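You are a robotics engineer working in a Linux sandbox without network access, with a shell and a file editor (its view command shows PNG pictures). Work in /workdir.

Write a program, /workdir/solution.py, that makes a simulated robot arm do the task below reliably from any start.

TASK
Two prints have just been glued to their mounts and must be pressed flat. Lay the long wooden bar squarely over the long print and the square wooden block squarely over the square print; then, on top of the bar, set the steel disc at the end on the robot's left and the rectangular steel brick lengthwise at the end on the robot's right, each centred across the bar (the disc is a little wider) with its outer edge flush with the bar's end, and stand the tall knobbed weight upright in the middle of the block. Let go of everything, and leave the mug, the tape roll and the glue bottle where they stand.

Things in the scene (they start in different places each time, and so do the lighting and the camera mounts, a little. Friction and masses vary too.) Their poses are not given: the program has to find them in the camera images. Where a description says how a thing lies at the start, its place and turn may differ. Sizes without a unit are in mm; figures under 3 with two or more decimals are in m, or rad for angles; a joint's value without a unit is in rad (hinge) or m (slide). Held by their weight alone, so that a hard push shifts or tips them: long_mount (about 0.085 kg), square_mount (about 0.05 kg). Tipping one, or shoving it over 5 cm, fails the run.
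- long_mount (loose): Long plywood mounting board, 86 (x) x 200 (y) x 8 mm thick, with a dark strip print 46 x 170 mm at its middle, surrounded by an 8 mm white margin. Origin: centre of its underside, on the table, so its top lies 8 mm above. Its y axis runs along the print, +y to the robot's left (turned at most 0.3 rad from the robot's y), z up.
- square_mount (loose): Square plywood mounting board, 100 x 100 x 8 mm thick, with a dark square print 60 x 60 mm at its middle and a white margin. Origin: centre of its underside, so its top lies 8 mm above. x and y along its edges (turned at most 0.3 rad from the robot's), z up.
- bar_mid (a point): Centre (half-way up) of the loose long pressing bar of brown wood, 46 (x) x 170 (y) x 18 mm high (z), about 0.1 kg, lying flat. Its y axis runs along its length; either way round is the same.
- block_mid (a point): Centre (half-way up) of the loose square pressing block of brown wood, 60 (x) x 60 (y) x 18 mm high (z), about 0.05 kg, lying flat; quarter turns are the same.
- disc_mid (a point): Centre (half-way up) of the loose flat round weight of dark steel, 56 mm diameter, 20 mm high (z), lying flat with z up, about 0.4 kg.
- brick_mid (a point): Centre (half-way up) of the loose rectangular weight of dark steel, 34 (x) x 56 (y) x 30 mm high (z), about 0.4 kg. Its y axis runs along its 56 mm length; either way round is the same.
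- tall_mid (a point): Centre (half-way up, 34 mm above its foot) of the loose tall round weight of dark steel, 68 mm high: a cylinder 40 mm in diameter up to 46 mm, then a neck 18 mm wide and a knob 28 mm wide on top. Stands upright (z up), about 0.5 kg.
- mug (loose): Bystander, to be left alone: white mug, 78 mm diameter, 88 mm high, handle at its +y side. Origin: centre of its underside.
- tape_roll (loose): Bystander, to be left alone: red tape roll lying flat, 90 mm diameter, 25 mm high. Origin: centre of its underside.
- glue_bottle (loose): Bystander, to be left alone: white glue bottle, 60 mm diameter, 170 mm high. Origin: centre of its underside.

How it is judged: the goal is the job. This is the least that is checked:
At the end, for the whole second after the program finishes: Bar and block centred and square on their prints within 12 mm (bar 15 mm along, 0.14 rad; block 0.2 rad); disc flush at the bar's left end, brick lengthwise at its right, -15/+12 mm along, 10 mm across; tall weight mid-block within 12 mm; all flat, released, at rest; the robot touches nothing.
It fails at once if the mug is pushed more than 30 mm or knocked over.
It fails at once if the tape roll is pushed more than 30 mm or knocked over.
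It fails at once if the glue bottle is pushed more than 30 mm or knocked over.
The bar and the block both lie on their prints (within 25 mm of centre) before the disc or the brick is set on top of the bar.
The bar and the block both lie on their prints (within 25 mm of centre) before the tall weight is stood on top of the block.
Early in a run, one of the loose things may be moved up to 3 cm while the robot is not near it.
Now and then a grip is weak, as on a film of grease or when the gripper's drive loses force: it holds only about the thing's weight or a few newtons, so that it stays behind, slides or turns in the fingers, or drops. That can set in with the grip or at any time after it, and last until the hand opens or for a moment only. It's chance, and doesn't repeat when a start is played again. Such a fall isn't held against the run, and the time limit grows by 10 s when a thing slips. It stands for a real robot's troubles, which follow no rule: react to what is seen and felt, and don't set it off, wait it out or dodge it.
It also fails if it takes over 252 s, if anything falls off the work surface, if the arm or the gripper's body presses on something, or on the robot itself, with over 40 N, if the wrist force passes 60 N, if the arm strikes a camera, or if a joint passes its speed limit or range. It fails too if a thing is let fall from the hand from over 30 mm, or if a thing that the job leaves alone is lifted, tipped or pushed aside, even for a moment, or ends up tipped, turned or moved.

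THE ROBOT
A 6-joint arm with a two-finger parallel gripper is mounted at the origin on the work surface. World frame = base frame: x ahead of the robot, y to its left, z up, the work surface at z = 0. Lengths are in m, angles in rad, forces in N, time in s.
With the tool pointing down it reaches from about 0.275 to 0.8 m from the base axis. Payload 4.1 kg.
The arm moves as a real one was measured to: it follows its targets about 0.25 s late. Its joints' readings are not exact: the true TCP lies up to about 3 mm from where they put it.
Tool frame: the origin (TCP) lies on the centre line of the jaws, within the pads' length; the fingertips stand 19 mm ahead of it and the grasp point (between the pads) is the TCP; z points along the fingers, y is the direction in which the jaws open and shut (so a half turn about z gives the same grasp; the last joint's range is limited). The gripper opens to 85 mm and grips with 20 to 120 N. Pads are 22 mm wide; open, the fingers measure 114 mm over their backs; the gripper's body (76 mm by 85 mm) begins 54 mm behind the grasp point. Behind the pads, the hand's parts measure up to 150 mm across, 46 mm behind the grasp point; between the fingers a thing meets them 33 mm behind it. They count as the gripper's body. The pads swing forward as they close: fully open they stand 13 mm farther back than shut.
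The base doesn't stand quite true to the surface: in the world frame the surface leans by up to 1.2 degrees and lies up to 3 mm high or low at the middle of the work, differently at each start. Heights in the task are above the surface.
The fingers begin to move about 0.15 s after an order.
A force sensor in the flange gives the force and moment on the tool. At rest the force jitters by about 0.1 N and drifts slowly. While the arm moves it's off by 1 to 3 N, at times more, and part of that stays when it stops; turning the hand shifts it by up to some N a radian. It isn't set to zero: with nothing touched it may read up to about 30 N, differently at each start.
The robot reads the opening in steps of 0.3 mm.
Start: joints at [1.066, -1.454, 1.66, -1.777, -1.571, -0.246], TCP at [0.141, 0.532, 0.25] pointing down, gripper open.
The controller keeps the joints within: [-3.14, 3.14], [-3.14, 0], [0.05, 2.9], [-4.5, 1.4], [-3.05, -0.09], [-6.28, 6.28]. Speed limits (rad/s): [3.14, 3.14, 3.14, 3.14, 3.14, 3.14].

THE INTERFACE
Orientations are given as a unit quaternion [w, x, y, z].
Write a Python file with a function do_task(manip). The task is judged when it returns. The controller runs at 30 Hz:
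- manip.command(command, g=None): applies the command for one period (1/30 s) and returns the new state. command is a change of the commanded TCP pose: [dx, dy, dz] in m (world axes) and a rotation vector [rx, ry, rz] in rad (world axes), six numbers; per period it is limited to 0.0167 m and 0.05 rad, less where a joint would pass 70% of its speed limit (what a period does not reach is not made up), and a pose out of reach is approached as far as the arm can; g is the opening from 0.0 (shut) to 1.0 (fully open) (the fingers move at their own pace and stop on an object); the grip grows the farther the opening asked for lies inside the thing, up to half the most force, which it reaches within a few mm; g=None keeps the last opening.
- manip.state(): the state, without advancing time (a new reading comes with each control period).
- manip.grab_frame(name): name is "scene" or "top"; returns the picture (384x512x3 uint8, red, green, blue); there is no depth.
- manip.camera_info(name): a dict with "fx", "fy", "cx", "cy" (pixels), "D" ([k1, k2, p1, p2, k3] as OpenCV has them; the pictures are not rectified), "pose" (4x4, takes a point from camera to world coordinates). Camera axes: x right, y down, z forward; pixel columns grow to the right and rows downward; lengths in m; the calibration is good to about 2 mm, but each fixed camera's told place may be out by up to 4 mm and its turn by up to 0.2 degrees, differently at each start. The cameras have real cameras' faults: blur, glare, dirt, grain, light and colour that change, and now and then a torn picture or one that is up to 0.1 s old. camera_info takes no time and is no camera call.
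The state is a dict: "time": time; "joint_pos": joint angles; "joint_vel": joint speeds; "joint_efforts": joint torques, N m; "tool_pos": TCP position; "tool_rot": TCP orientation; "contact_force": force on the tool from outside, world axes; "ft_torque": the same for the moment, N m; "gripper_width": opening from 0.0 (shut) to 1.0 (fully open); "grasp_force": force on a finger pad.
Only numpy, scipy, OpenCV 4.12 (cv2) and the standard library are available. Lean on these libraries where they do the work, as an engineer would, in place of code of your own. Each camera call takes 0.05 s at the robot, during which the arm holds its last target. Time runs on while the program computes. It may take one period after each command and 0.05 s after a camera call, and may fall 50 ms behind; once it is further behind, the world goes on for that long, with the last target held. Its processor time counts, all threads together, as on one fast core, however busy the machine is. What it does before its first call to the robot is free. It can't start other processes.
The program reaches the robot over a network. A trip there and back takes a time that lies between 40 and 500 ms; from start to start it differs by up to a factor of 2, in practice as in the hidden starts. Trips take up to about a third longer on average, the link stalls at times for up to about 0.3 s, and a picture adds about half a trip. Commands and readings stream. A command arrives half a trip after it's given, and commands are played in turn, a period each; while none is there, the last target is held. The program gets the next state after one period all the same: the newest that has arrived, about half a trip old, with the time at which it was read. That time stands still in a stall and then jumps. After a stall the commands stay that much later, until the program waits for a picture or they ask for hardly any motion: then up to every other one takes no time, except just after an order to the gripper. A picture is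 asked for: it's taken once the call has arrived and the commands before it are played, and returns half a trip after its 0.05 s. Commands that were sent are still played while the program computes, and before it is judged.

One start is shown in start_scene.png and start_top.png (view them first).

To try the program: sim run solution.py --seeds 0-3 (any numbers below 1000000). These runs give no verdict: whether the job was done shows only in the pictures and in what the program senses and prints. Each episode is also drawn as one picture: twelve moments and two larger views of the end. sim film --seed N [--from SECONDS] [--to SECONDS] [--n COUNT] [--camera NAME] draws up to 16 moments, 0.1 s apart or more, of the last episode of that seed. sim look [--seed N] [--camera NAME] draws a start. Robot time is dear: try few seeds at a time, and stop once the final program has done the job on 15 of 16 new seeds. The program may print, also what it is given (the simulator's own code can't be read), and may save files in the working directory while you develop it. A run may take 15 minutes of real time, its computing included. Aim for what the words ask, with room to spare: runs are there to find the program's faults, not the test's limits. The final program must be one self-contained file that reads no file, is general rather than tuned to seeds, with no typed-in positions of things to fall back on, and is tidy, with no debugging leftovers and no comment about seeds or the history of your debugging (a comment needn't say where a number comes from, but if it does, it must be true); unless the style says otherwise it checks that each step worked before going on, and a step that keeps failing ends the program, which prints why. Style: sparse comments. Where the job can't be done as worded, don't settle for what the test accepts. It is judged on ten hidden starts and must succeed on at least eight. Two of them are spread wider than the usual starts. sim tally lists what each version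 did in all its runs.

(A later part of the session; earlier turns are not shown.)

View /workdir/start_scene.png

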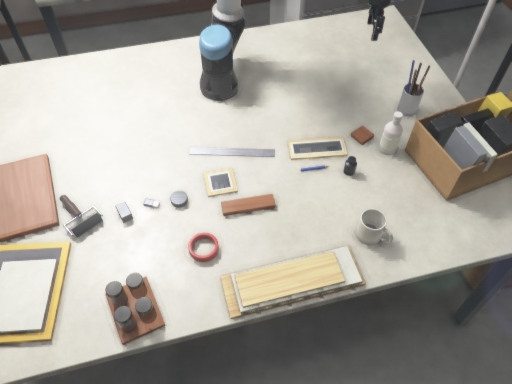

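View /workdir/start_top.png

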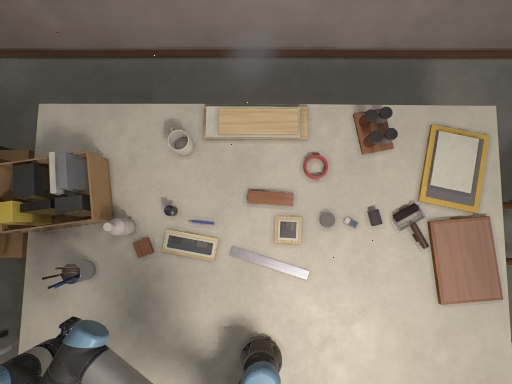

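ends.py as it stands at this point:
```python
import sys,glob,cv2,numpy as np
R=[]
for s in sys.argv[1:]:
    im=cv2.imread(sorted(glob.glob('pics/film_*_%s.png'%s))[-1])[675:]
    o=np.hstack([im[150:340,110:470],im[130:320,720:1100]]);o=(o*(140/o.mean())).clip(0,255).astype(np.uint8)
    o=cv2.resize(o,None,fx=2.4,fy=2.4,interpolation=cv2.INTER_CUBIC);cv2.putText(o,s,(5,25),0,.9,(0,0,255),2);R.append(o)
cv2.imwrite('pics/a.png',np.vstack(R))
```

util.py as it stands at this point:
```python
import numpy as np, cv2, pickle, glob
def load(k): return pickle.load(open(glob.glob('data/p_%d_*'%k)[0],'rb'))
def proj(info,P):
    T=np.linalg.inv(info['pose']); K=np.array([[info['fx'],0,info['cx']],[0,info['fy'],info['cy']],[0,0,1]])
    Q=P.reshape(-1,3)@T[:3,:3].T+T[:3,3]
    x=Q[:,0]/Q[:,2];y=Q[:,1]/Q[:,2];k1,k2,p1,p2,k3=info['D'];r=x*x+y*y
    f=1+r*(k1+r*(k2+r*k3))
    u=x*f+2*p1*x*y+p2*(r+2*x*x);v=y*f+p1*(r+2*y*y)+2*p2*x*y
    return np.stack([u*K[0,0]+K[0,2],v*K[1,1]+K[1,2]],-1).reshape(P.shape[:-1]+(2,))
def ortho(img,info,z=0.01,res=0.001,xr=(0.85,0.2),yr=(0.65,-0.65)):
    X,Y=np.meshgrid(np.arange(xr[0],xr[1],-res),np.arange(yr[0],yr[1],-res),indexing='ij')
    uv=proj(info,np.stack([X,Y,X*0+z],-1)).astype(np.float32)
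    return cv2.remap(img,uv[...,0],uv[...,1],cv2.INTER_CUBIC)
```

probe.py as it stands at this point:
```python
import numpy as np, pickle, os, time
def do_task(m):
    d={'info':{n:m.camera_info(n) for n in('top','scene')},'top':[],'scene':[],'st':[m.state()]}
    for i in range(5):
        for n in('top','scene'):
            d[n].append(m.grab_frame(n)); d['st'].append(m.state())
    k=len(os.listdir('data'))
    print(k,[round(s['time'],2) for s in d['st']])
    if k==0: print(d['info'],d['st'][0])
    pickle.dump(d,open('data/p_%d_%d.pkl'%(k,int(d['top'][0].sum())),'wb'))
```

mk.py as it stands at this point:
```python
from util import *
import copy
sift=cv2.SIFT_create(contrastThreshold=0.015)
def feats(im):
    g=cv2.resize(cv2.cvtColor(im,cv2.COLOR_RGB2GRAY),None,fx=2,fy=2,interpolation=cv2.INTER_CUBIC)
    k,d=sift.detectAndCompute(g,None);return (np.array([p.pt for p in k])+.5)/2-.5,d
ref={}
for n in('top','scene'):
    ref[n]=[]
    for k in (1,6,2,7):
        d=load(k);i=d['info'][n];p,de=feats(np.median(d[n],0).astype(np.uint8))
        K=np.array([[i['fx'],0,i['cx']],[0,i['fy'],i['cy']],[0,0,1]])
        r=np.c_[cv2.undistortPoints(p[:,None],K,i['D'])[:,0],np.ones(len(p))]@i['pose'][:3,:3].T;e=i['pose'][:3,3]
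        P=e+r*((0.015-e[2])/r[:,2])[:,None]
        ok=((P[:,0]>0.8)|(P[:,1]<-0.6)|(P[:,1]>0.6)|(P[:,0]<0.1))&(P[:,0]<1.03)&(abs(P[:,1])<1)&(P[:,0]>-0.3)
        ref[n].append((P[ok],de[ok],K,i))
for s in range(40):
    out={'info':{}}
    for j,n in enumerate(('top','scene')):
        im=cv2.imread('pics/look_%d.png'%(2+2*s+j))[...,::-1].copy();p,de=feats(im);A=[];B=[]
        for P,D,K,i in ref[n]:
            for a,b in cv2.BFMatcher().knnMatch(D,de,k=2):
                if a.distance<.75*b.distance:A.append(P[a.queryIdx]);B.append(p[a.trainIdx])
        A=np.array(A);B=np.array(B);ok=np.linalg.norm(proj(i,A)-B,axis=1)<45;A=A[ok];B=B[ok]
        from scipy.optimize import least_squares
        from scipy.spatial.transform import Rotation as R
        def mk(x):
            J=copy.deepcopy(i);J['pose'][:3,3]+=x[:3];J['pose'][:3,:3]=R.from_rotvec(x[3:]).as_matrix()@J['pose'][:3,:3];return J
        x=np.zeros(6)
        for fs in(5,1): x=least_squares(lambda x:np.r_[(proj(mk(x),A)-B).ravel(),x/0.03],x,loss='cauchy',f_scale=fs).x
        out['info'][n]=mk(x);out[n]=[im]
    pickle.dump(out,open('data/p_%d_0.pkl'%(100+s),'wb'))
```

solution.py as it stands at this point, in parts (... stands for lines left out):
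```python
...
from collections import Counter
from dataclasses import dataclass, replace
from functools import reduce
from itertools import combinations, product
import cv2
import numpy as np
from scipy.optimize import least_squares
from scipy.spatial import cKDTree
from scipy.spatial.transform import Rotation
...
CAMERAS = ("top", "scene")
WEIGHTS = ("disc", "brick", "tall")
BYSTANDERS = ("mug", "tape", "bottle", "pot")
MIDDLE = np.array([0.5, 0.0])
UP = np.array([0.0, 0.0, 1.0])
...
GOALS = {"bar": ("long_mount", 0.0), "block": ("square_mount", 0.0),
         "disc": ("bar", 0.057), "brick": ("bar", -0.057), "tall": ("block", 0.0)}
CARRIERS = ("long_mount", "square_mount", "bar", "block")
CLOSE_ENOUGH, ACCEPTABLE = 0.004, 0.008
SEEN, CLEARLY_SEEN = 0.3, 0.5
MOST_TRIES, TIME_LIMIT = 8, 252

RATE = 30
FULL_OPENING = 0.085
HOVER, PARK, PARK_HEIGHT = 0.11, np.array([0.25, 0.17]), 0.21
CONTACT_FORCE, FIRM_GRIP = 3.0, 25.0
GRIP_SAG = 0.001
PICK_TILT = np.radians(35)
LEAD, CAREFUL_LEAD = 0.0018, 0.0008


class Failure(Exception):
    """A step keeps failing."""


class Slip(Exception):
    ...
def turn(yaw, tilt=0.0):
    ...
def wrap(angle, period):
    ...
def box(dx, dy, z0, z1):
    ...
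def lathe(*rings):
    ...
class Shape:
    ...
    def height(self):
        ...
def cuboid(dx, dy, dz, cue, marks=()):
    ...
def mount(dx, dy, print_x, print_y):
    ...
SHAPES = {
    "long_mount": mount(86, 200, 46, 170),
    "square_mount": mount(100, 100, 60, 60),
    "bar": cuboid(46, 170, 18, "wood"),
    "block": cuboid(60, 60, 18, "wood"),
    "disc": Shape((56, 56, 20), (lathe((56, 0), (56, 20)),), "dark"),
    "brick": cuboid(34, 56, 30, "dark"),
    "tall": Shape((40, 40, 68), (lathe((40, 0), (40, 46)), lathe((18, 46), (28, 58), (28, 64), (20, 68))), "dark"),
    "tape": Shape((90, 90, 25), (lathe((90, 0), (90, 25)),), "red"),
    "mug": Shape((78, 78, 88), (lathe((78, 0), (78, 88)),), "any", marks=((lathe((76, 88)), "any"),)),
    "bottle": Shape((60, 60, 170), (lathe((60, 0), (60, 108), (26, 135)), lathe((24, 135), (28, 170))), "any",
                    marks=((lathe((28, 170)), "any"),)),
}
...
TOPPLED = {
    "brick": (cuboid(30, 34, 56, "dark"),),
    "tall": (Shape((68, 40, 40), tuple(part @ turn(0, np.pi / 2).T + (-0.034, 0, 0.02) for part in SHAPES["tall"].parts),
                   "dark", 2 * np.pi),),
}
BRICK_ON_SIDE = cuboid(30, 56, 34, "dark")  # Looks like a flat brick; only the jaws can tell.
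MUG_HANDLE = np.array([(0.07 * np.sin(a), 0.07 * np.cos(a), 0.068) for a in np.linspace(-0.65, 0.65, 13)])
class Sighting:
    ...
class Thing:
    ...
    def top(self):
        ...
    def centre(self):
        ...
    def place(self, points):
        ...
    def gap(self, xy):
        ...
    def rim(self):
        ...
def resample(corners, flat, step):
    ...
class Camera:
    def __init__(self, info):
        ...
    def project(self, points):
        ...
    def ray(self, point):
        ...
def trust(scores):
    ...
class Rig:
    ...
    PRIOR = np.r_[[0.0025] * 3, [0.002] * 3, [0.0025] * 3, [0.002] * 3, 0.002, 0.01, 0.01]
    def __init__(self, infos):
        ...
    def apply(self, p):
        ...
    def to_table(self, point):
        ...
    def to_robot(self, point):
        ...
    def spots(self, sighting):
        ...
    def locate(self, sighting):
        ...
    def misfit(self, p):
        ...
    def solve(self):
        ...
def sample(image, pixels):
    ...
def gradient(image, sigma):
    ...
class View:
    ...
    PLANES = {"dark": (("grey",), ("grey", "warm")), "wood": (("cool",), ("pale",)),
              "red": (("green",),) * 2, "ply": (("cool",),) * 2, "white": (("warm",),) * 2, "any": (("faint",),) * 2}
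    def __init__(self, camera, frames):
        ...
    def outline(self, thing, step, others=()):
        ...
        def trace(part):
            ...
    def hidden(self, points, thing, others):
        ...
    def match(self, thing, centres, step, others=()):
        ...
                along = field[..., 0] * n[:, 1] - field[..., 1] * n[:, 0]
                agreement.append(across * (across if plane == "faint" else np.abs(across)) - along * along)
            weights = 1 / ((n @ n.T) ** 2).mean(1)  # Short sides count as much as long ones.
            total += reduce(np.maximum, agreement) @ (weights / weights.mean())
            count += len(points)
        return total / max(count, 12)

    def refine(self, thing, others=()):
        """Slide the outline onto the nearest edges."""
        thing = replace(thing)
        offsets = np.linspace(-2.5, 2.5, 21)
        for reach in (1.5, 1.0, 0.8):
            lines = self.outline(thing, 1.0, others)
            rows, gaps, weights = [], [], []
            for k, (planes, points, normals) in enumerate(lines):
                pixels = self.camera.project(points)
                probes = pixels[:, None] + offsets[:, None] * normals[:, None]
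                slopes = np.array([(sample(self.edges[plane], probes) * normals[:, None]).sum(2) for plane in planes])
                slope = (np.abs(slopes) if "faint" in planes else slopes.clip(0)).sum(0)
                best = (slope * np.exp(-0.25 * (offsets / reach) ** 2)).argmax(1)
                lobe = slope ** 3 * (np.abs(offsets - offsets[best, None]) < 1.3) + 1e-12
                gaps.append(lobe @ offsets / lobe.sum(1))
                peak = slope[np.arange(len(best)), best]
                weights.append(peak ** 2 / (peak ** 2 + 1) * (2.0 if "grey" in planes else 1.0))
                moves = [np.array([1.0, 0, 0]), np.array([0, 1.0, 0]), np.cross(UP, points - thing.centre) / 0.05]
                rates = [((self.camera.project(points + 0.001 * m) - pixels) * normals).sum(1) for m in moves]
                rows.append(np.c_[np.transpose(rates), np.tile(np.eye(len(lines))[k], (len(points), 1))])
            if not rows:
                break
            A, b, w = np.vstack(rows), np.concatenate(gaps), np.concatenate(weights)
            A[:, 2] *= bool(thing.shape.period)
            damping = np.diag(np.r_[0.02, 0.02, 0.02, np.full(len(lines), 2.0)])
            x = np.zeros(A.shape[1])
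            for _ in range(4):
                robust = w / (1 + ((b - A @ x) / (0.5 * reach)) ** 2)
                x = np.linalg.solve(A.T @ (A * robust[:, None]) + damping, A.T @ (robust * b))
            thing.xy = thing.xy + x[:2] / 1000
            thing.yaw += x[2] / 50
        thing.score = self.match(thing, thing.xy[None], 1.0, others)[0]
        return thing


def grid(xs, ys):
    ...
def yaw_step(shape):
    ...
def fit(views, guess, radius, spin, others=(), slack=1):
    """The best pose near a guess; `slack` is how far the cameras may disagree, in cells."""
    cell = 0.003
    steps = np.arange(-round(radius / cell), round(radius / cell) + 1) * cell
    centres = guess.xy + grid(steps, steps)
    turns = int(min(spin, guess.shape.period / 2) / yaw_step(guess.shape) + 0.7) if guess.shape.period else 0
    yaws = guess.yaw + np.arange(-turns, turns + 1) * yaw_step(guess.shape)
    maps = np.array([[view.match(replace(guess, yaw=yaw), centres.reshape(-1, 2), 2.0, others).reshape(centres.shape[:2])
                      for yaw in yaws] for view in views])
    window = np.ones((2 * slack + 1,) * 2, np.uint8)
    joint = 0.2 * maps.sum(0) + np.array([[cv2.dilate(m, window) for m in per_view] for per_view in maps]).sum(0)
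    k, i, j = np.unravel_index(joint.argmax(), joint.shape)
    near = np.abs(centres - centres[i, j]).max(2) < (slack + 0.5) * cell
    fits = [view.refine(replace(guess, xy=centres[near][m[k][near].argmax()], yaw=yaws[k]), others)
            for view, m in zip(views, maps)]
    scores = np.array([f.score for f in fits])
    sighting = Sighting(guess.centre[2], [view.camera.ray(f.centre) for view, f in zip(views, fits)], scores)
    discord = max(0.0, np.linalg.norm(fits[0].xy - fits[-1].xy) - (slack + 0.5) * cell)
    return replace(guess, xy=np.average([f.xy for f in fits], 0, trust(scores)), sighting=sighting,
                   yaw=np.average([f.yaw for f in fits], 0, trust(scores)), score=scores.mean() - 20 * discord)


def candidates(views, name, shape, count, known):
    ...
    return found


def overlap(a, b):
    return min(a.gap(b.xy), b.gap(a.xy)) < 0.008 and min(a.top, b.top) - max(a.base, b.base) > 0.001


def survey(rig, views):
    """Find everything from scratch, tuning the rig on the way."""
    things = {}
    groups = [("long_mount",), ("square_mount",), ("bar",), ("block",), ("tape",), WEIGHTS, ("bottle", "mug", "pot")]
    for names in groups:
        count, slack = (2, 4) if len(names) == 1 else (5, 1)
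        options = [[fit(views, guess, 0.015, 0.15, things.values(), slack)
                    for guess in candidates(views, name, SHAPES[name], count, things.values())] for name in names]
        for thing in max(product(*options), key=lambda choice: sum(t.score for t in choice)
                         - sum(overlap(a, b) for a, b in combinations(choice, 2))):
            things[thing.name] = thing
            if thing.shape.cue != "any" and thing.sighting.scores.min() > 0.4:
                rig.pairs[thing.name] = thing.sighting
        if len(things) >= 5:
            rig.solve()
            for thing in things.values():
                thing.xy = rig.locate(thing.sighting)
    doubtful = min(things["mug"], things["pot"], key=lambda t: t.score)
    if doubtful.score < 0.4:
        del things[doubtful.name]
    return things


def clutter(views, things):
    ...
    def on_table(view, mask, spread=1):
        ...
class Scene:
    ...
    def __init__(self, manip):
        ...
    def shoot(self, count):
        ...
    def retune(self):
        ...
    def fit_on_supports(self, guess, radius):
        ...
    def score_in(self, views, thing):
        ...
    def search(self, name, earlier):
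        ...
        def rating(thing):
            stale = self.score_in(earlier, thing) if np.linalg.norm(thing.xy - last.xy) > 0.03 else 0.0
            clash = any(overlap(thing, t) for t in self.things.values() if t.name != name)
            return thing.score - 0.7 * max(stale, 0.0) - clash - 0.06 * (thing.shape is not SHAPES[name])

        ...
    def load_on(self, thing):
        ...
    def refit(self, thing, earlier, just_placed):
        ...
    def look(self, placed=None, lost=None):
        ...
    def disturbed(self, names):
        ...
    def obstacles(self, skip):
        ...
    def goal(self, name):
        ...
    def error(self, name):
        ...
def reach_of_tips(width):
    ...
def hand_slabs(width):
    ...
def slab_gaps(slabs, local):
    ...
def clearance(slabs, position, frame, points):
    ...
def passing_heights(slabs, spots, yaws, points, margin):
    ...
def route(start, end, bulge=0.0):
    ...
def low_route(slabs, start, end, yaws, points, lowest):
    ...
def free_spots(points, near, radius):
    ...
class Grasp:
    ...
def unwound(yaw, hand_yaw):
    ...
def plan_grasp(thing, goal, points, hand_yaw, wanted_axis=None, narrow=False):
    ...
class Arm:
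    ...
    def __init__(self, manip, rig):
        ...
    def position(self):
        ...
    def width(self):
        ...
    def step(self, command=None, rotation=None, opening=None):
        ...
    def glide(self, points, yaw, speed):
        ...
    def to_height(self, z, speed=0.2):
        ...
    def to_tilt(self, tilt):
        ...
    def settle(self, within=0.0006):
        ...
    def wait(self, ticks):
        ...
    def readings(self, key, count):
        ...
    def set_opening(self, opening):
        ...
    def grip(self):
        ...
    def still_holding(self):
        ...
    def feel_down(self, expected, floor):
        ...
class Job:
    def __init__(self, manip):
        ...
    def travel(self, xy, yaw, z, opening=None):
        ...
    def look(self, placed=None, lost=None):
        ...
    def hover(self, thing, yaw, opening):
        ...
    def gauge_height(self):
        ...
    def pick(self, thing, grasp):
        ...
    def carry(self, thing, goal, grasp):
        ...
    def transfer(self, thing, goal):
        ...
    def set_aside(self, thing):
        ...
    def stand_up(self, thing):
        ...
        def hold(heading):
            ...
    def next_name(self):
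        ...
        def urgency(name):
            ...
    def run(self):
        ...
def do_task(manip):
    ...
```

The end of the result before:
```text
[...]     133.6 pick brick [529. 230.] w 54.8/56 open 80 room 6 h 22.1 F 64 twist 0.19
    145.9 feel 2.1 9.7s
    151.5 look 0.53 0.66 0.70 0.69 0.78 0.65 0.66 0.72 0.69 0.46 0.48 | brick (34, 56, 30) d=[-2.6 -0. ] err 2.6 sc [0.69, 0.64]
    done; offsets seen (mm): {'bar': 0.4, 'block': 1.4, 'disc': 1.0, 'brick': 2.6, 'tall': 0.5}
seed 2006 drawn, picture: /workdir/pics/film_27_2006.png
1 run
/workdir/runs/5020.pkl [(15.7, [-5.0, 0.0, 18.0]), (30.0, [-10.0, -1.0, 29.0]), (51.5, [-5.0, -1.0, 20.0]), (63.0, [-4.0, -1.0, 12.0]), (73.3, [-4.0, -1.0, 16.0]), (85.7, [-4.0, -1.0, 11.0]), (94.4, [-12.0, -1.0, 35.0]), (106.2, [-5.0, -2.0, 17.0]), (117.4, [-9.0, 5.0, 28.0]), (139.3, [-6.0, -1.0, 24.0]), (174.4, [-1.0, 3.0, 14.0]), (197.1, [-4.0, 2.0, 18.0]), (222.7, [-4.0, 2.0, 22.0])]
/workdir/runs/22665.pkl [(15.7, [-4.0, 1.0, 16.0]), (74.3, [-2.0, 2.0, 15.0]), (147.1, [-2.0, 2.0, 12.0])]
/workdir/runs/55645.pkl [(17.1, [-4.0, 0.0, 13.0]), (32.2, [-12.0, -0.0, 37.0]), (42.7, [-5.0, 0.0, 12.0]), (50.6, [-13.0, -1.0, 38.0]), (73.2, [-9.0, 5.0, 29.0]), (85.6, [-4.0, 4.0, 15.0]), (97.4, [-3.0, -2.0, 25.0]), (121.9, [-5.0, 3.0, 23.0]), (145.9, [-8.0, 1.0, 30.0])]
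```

```bash
cd /workdir; sed -i 's/LEAD, CAREFUL_LEAD = 0.0018, 0.0008/LEAD, CAREFUL_LEAD = 0.0014, 0.0007/' solution.py; md5sum solution.py; sim run solution.py --seeds 3000-3003; python3 ends.py 3000 3001 3002 3003
```

View /workdir/pics/a.png

```text
2df79aa4f0fe72ce4428db9afe17727b  solution.py
seed 3000: ran (136.52 s, 5.66 s of it while the program computed)
  peaks (forces smoothed over 0.04 s; joint_speed as a share of its limit): {'wrist_N': 24.02, 'joint_speed': 0.39}
  printed:
    done; offsets seen (mm): {'bar': 1.8, 'block': 2.4, 'disc': 0.9, 'brick': 1.8, 'tall': 2.8}
seed 3001: stopped at 139.58 s: the force at the wrist passed 60 N (139.58 s, 3.99 s of it while the program computed)
  peaks (forces smoothed over 0.04 s; joint_speed as a share of its limit): {'wrist_N': 60.41, 'joint_speed': 0.41}
  printed:
    bar: something seems to have moved, looking again
seed 3002: ran (137.07 s, 5.02 s of it while the program computed)
  peaks (forces smoothed over 0.04 s; joint_speed as a share of its limit): {'wrist_N': 23.1, 'joint_speed': 0.44}
  printed:
    done; offsets seen (mm): {'bar': 1.1, 'block': 2.5, 'disc': 1.8, 'brick': 1.7, 'tall': 2.5}
seed 3003: ran (129.57 s, 3.82 s of it while the program computed)
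  peaks (forces smoothed over 0.04 s; joint_speed as a share of its limit): {'wrist_N': 24.79, 'joint_speed': 0.39}
  printed:
    done; offsets seen (mm): {'bar': 1.1, 'block': 2.3, 'disc': 1.1, 'brick': 3.1, 'tall': 1.4}
seed 3000 drawn, picture: /workdir/pics/film_31_3000.png
seed 3001 drawn, picture: /workdir/pics/film_31_3001.png
seed 3002 drawn, picture: /workdir/pics/film_31_3002.png
seed 3003 drawn, picture: /workdir/pics/film_31_3003.png
4 run
```

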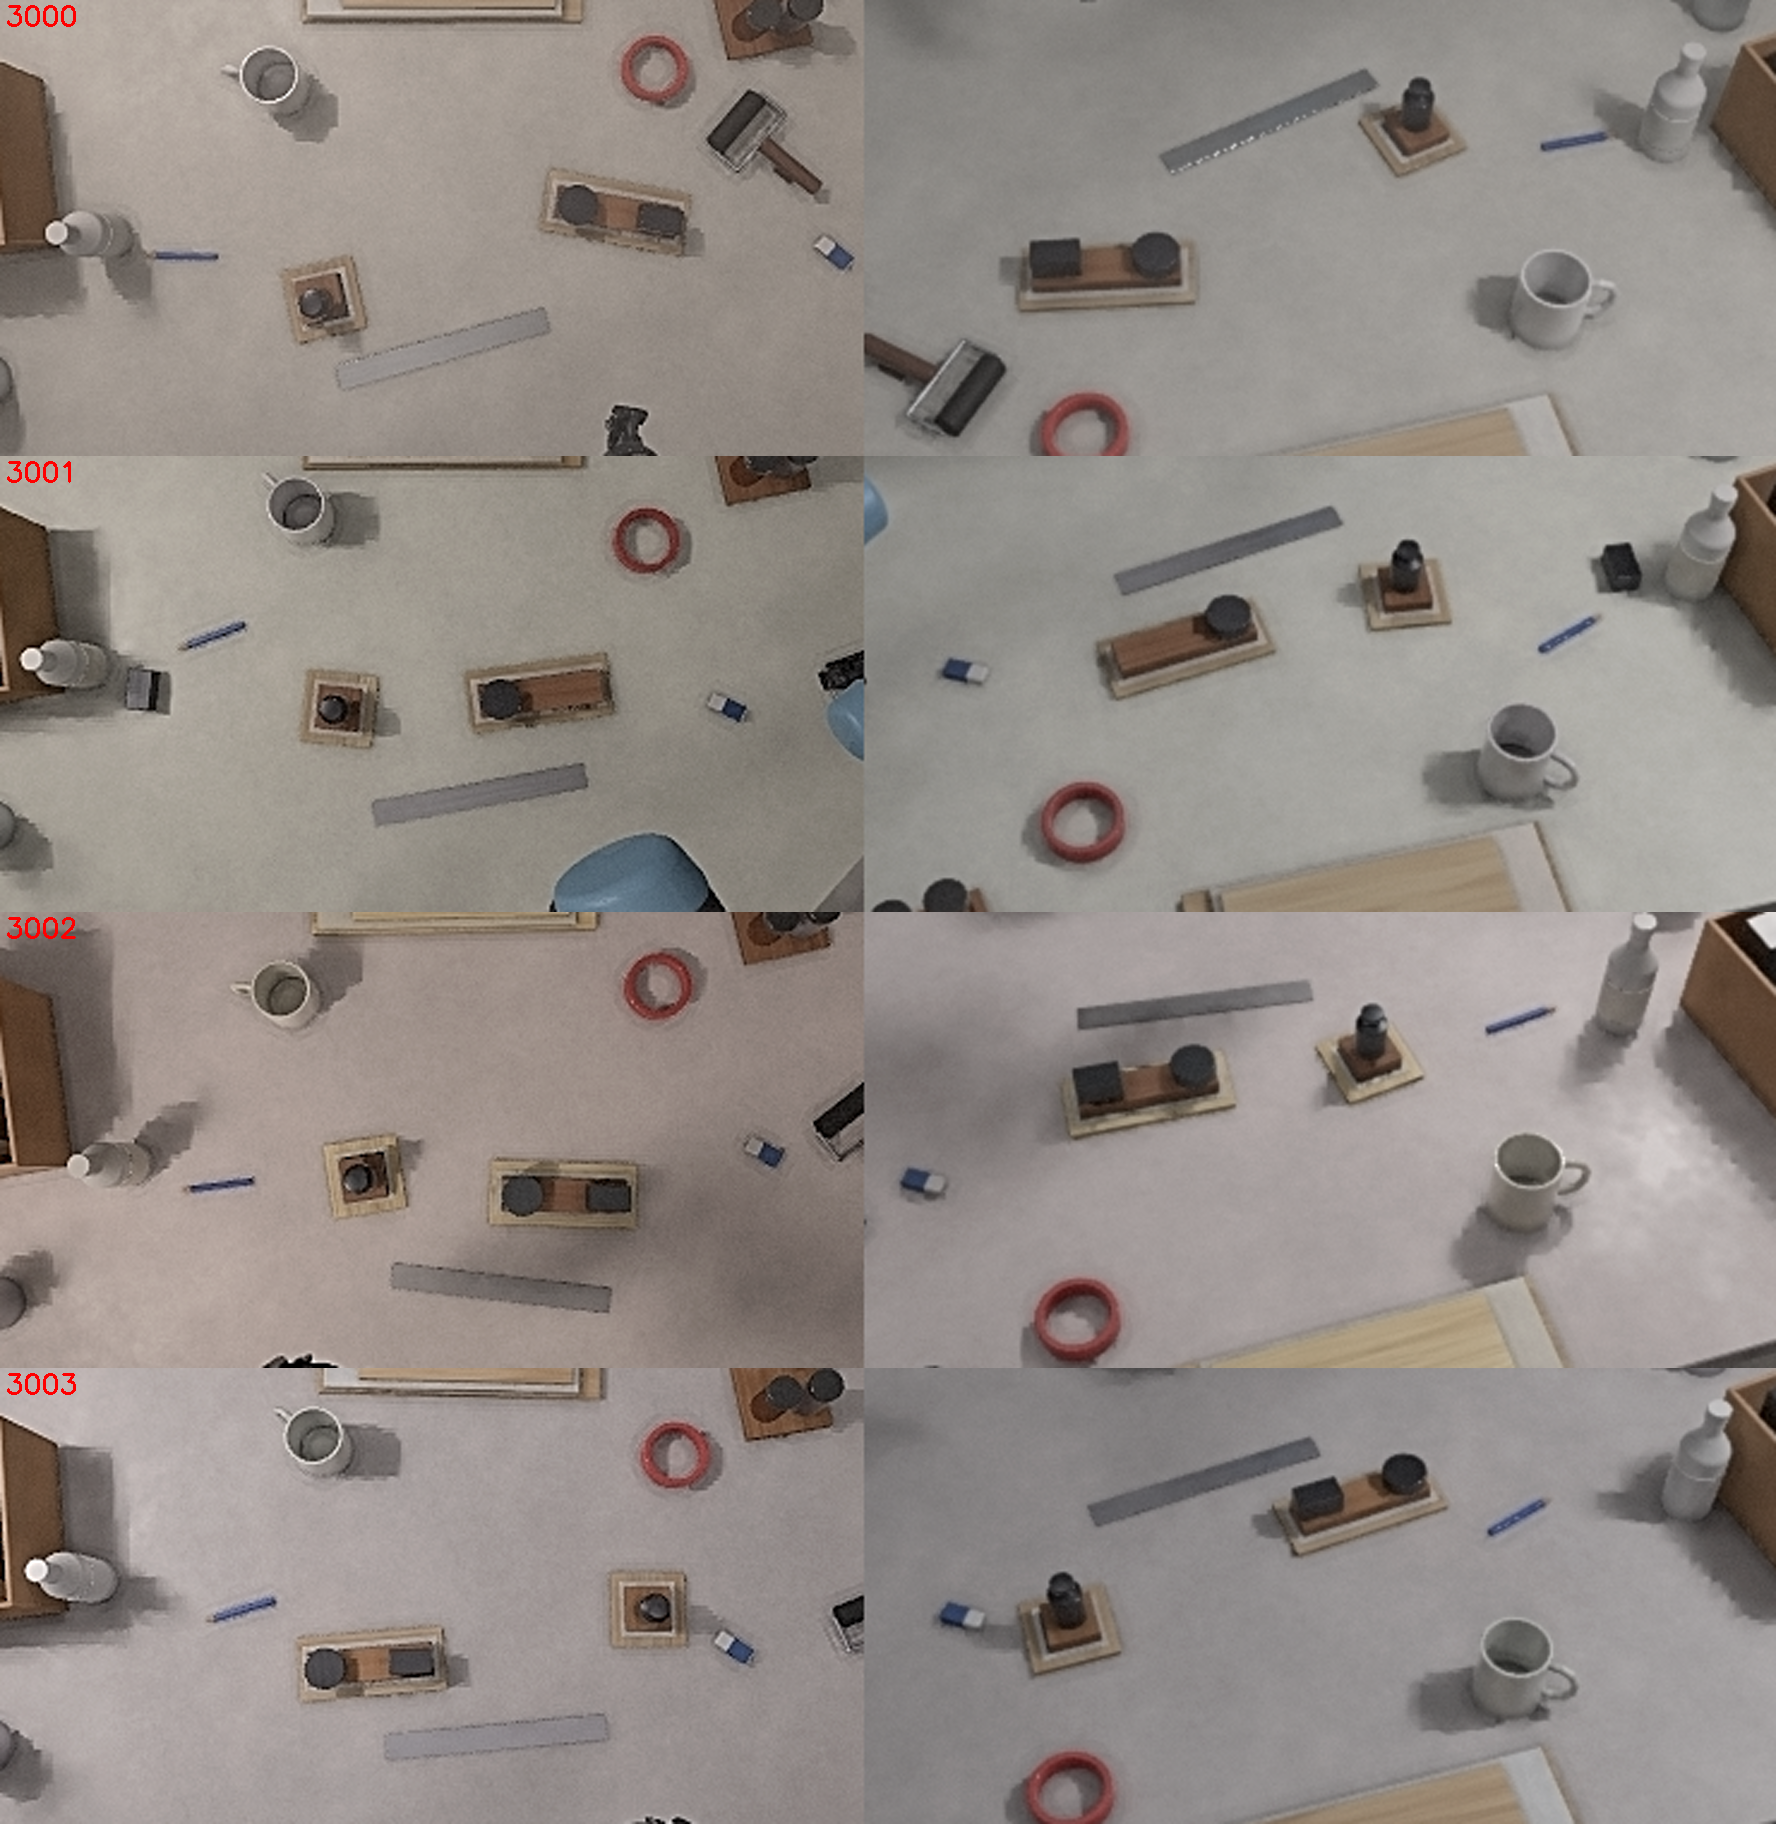

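```bash
cd /workdir; export OMP_NUM_THREADS=1; sed -i "s/k=len(os.listdir('data'))/k=200/" probe.py; sim run probe.py --seeds 3001 >/dev/null; cat > dbg.py <<'E'
from util import load
from solution import *
import sys
d=load(200);rig=Rig([d['info'][n] for n in CAMERAS]);views=[View(c,d[n][:3]) for c,n in zip(rig.cameras,CAMERAS)]
T=survey(rig,views);print({n:((t.xy*1000).round().tolist(),round(t.score,2)) for n,t in T.items()})
K={n:T[n] for n in list(T)[:5]};R=[]
for g in candidates(views,'brick',SHAPES['brick'],7,K.values()):
    f=fit(views,g,0.015,0.15,K.values(),1);print((f.xy*1000).round(),round(f.yaw,2),round(f.score,2),f.sighting.scores.round(2),np.diff(rig.spots(f.sighting),axis=0)*1000)
    col=[]
    for v,m,s in zip(views,CAMERAS,rig.spots(f.sighting)):
        q=v.camera.project(f.centre).astype(int)-20;o=cv2.resize(d[m][0][q[1]:q[1]+40,q[0]:q[0]+40],None,fx=7,fy=7,interpolation=cv2.INTER_CUBIC)
        for _,pt,_ in v.outline(replace(f,xy=s),1.5):
            for p in (v.camera.project(pt)-q+.5)*7-.5: cv2.circle(o,tuple(p.round().astype(int)),1,(0,255,0),-1)
        col.append(o)
    R.append(np.vstack(col))
cv2.imwrite('pics/a.png',np.hstack(R)[...,::-1])
E
python3 dbg.py
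```

View /workdir/pics/a.png

```text
{'long_mount': ([510.0, -115.0], np.float64(0.67)), 'square_mount': ([461.0, 174.0], np.float64(0.69)), 'bar': ([708.0, -66.0], np.float64(0.8)), 'block': ([461.0, 330.0], np.float64(0.77)), 'tape': ([697.0, -259.0], np.float64(0.76)), 'disc': ([359.0, -446.0], np.float64(0.89)), 'brick': ([515.0, -536.0], np.float64(0.35)), 'tall': ([534.0, -379.0], np.float64(0.86)), 'bottle': ([523.0, 528.0], np.float64(0.69)), 'mug': ([735.0, 222.0], np.float64(0.51)), 'pot': ([295.0, 666.0], np.float64(0.45))}
[489. 447.] 1.5 0.52 [0.35 0.69] [[ 0.85144992 -1.17626019]]
[ 364. -444.] 0.08 0.38 [0.33 0.52] [[ 1.09803092 -6.46140631]]
[ 515. -536.] 0.35 0.38 [0.49 0.27] [[3.44694478 2.44379094]]
[ 524. -383.] -1.25 0.4 [0.29 0.5 ] [[-1.03119485  3.36047838]]
[ 232. -660.] -1.49 0.26 [0.33 0.33] [[8.11723002 0.72465338]]
[741. 230.] 1.07 0.11 [0.48 0.11] [[  4.98261675 -12.53287348]]
[ 765. -403.] 0.18 0.22 [0.31 0.36] [[-9.98392885 -3.18138594]]
```

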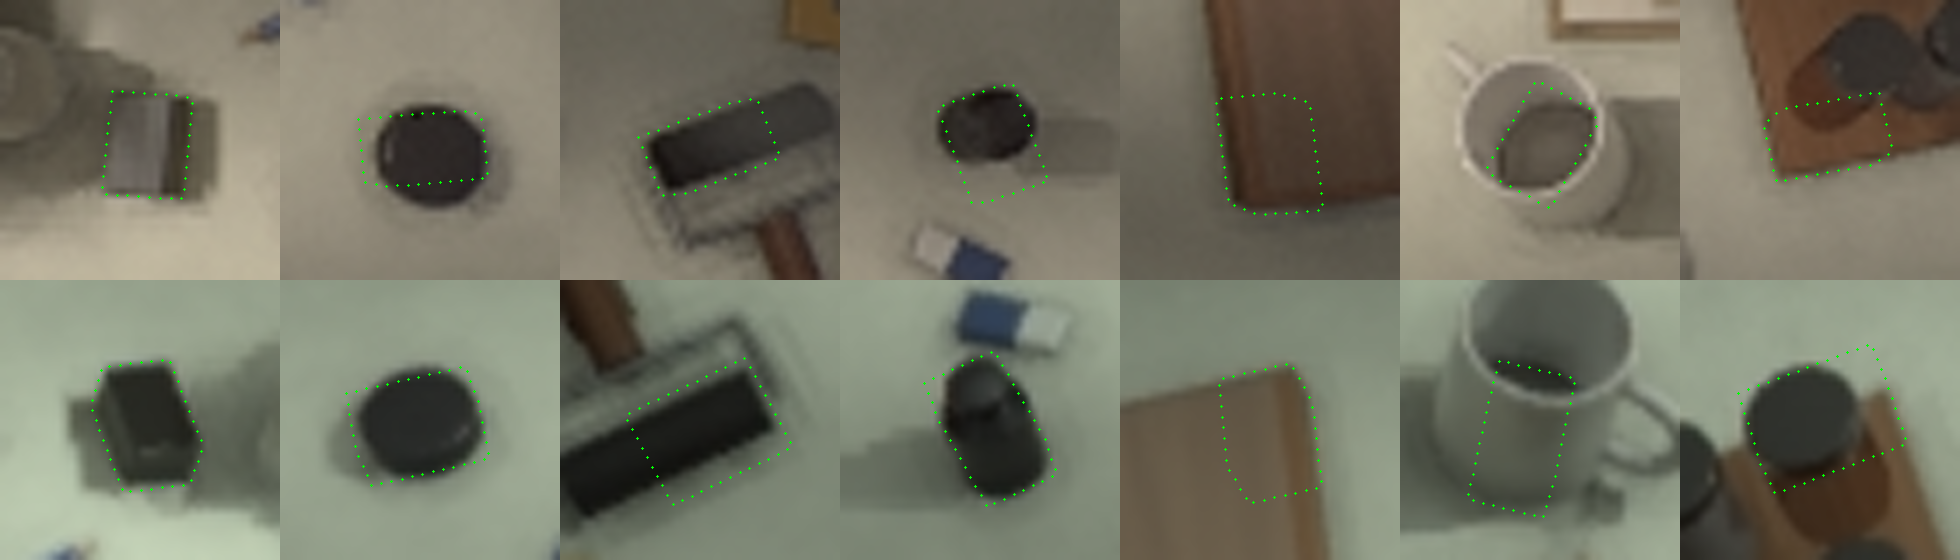

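```bash
cd /workdir; export OMP_NUM_THREADS=1; cat > dbg2.py <<'E'
from util import load
import solution as S
from solution import *
d=load(200);rig=Rig([d['info'][n] for n in CAMERAS]);views=[View(c,d[n][:3]) for c,n in zip(rig.cameras,CAMERAS)]
f0=S.fit
def f(v,g,*a):
    r=f0(v,g,*a)
    if g.name in('brick','block','bar','tape'):print(g.name,(g.xy*1000).round(),round(g.yaw,2),(r.xy*1000).round(),round(r.yaw,2),round(r.score,2),r.sighting.scores.round(2),(np.diff(rig.spots(r.sighting),axis=0)*1000).round(1))
    return r
S.fit=f;survey(rig,views)
E
python3 dbg2.py
```

```text
bar [705. -65.] 0.15 [707. -66.] 0.2 0.8 [0.82 0.78] [[-0.1 -0.6]]
bar [ 290. -660.] -1.47 [ 290. -658.] -1.47 0.35 [0.37 0.32] [[ 2.2 -3.8]]
block [460. 330.] -0.79 [458. 332.] -0.9 0.77 [0.78 0.77] [[-6.   3.3]]
block [ 235. -670.] 0.0 [ 235. -671.] 0.1 0.34 [0.37 0.31] [[ 1.6 -3.2]]
tape [ 695. -260.] 0.0 [ 696. -258.] 0.0 0.76 [0.82 0.7 ] [[ 0.7 -0.7]]
tape [ 460. -660.] 0.0 [ 460. -662.] 0.0 0.12 [0.11 0.13] [[ 3.  -3.3]]
brick [490. 450.] -1.57 [488. 442.] -1.65 0.34 [0.42 0.69] [[ 2.1 15. ]]
brick [ 365. -445.] 0.0 [ 365. -443.] 0.11 0.38 [0.33 0.51] [[ 2.2 -6.1]]
brick [ 520. -535.] 0.26 [ 515. -535.] 0.35 0.35 [0.49 0.21] [[3.3 2. ]]
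brick [ 525. -380.] -1.05 [ 525. -382.] -1.28 0.39 [0.28 0.5 ] [[-0.2  2.2]]
brick [ 235. -660.] -1.57 [ 234. -659.] -1.49 0.22 [0.34 0.33] [[10.4  0.1]]
```

```bash
cd /workdir; for s in $(seq 300 389); do for c in top scene; do f=$(sim look --seed $s --camera $c | sed 's/picture: //'); mv $f data/L_${s}_$c.png; done; done; sed -i "s/for s in range(40)/for s in range(300,390)/; s/'pics\/look_%d.png'%(2+2\*s+j)/'data\/L_%d_%s.png'%(s,n)/; s/(100+s)/s/" mk.py; python3 mk.py; ls data/p_3??_* | wc -l
python3 - <<'E'
s=open('solution.py').read()
def rep(a,b):
    global s
    assert s.count(a)==1,(s.count(a),a)
    s=s.replace(a,b)
rep('''    scores = np.array([f.score for f in fits])
''','''    if np.linalg.norm(fits[0].xy - fits[-1].xy) > (2 * slack + 0.5) * cell:
        # One camera has caught a shadow or a glint: let the other lead.
        fits = max(([lead if view is leader else view.nudge(lead, others) for view in views]
                    for leader, lead in zip(views, fits)), key=lambda pair: sum(f.score for f in pair))
    scores = np.array([f.score for f in fits])
''')
rep('''    def refine(self''','''    def nudge(self, thing, others):
        """The best of the places right beside a given one."""
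        steps = np.linspace(-0.002, 0.002, 3)
        centres = thing.xy + grid(steps, steps).reshape(-1, 2)
        scores = self.match(thing, centres, 1.0, others)
        return replace(thing, xy=centres[scores.argmax()], score=scores.max())

    def spill(self, thing):
        """The share of the outline beyond which it is as dark as within."""
        _, points, normals = (np.concatenate(parts) for parts in zip(*self.outline(thing, 1.0)))
        pixels = self.camera.project(points)
        within, beyond = sample(self.tints["dark"], np.array([pixels - 2 * normals, pixels + 3 * normals]))
        return np.mean(beyond > 0.8 * np.median(within))

    def refine(self''')
rep('''        for thing in max(product(*options), key=lambda choice: sum(t.score for t in choice)
''','''        merit = {t: t.score - spill(views, t) for found in options for t in found}
        for thing in max(product(*options), key=lambda choice: sum(merit[t] for t in choice)
''')
rep('''def survey(''','''def spill(views, thing):
    """How far a supposed weight is only part of something larger and dark, in both cameras."""
    return min(view.spill(thing) for view in views) if thing.name in WEIGHTS else 0.0


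def survey(''')
rep("return thing.score - 0.7 * max(stale, 0.0) - clash - 0.06 * (thing.shape is not SHAPES[name])","return thing.score - 0.7 * max(stale, 0.0) - clash - 0.06 * (thing.shape is not SHAPES[name])")
open('solution.py','w').write(s)
E
cat > mg.py <<'E'
from util import load
from solution import *
import multiprocessing as mp,pickle
def run(k):
    d=load(k); rig=Rig([d['info'][n] for n in CAMERAS]);views=[View(c,d[n][:3]) for c,n in zip(rig.cameras,CAMERAS)]
    T=survey(rig,views);K={n:T[n] for n in list(T)[:5]};o={}
    for n in WEIGHTS:
        fs=[fit(views,g,0.015,0.15,K.values(),1) for g in candidates(views,n,SHAPES[n],6,K.values())]
        fl=[f for f in fs if not any(overlap(f,T[w]) for w in WEIGHTS)]
        b=max(fl,key=lambda f:f.score-spill(views,f))
        r=fit(views,T[n],0.036,0.3,T.values())
        o[n]=(T[n].score,spill(views,T[n]),b.score,spill(views,b),np.linalg.norm(r.xy-T[n].xy)*1000,r.score)
    tiles=[]
    for n in (*WEIGHTS,'block','bottle'):
        v=views[0];q=v.camera.project(T[n].centre).astype(int)-18;im=d['top'][0];im=cv2.resize(im[q[1]:q[1]+36,q[0]:q[0]+36],None,fx=2,fy=2,interpolation=cv2.INTER_CUBIC);im=(im*(130/im.mean())).clip(0,255).astype(np.uint8)
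        for _,pt,_ in v.outline(T[n],2):
            for p in (v.camera.project(pt)-q+.5)*2-.5: cv2.circle(im,tuple(p.round().astype(int)),0,(0,255,0),-1)
        tiles.append(im)
    t=np.hstack(tiles);cv2.putText(t,str(k),(0,10),0,.35,(255,0,0))
    return k,o,t,min(T[n].score for n in CARRIERS),T['bottle'].score
if __name__=='__main__':
    R=mp.Pool(4).map(run,list(range(8))+[200]+list(range(100,140))+list(range(300,390)))
    for n in WEIGHTS:
        a=np.array([r[1][n] for r in R]);m=a[:,0]-a[:,1]-a[:,2]+a[:,3]
        print(n,'worst margins',[(R[i][0],a[i].round(2).tolist()) for i in np.argsort(m)[:5]],'\n  raw',np.sort(a[:,0]-a[:,2])[:5].round(2),'refit shift',[(R[i][0],round(float(a[i,4]),1)) for i in np.argsort(-a[:,4])[:5]])
    print(sorted((round(float(r[3]),2),r[0]) for r in R)[:5],sorted((round(float(r[4]),2),r[0]) for r in R)[:5])
    I=[r[2] for r in R]+[R[0][2]*0]
    cv2.imwrite('pics/a.png',np.vstack([np.hstack(I[i:i+5]) for i in range(0,140,5)])[...,::-1])
E
OMP_NUM_THREADS=1 python3 mg.py
```

View /workdir/pics/a.png

```text
90
disc worst margins [(106, [0.57, 0.0, 0.31, 0.02, 0.01, 0.56]), (319, [0.5, 0.0, 0.34, 0.12, 0.02, 0.5]), (129, [0.53, 0.0, 0.33, 0.12, 0.03, 0.53]), (5, [0.68, 0.0, 0.35, 0.0, 0.02, 0.68]), (120, [0.61, 0.0, 0.28, 0.0, 0.01, 0.61])] 
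  raw [0.16 0.2  0.24 0.24 0.24] refit shift [(334, 0.7), (374, 0.5), (350, 0.5), (368, 0.4), (348, 0.2)]
brick worst margins [(387, [0.29, 0.0, 0.29, 0.08, 15.71, 0.48]), (200, [0.52, 0.0, 0.38, 0.0, 0.3, 0.52]), (375, [0.41, 0.0, 0.37, 0.12, 0.01, 0.42]), (373, [0.57, 0.08, 0.42, 0.13, 0.03, 0.57]), (328, [0.54, 0.0, 0.37, 0.05, 0.03, 0.54])] 
  raw [0.01 0.04 0.14 0.16 0.16] refit shift [(387, 15.7), (348, 0.4), (106, 0.4), (132, 0.4), (200, 0.3)]
tall worst margins [(356, [0.6, 0.0, 0.3, 0.0, 0.01, 0.6]), (341, [0.64, 0.0, 0.32, 0.02, 0.06, 0.65]), (328, [0.73, 0.0, 0.4, 0.04, 0.01, 0.73]), (4, [0.57, 0.0, 0.3, 0.12, 0.69, 0.75]), (334, [0.57, 0.0, 0.29, 0.11, 2.05, 0.61])] 
  raw [0.27 0.28 0.29 0.29 0.3 ] refit shift [(334, 2.0), (4, 0.7), (362, 0.6), (111, 0.1), (363, 0.1)]
[(0.32, 334), (0.5, 118), (0.5, 123), (0.53, 301), (0.54, 340)] [(0.4, 333), (0.43, 342), (0.44, 117), (0.46, 116), (0.49, 102)]
```

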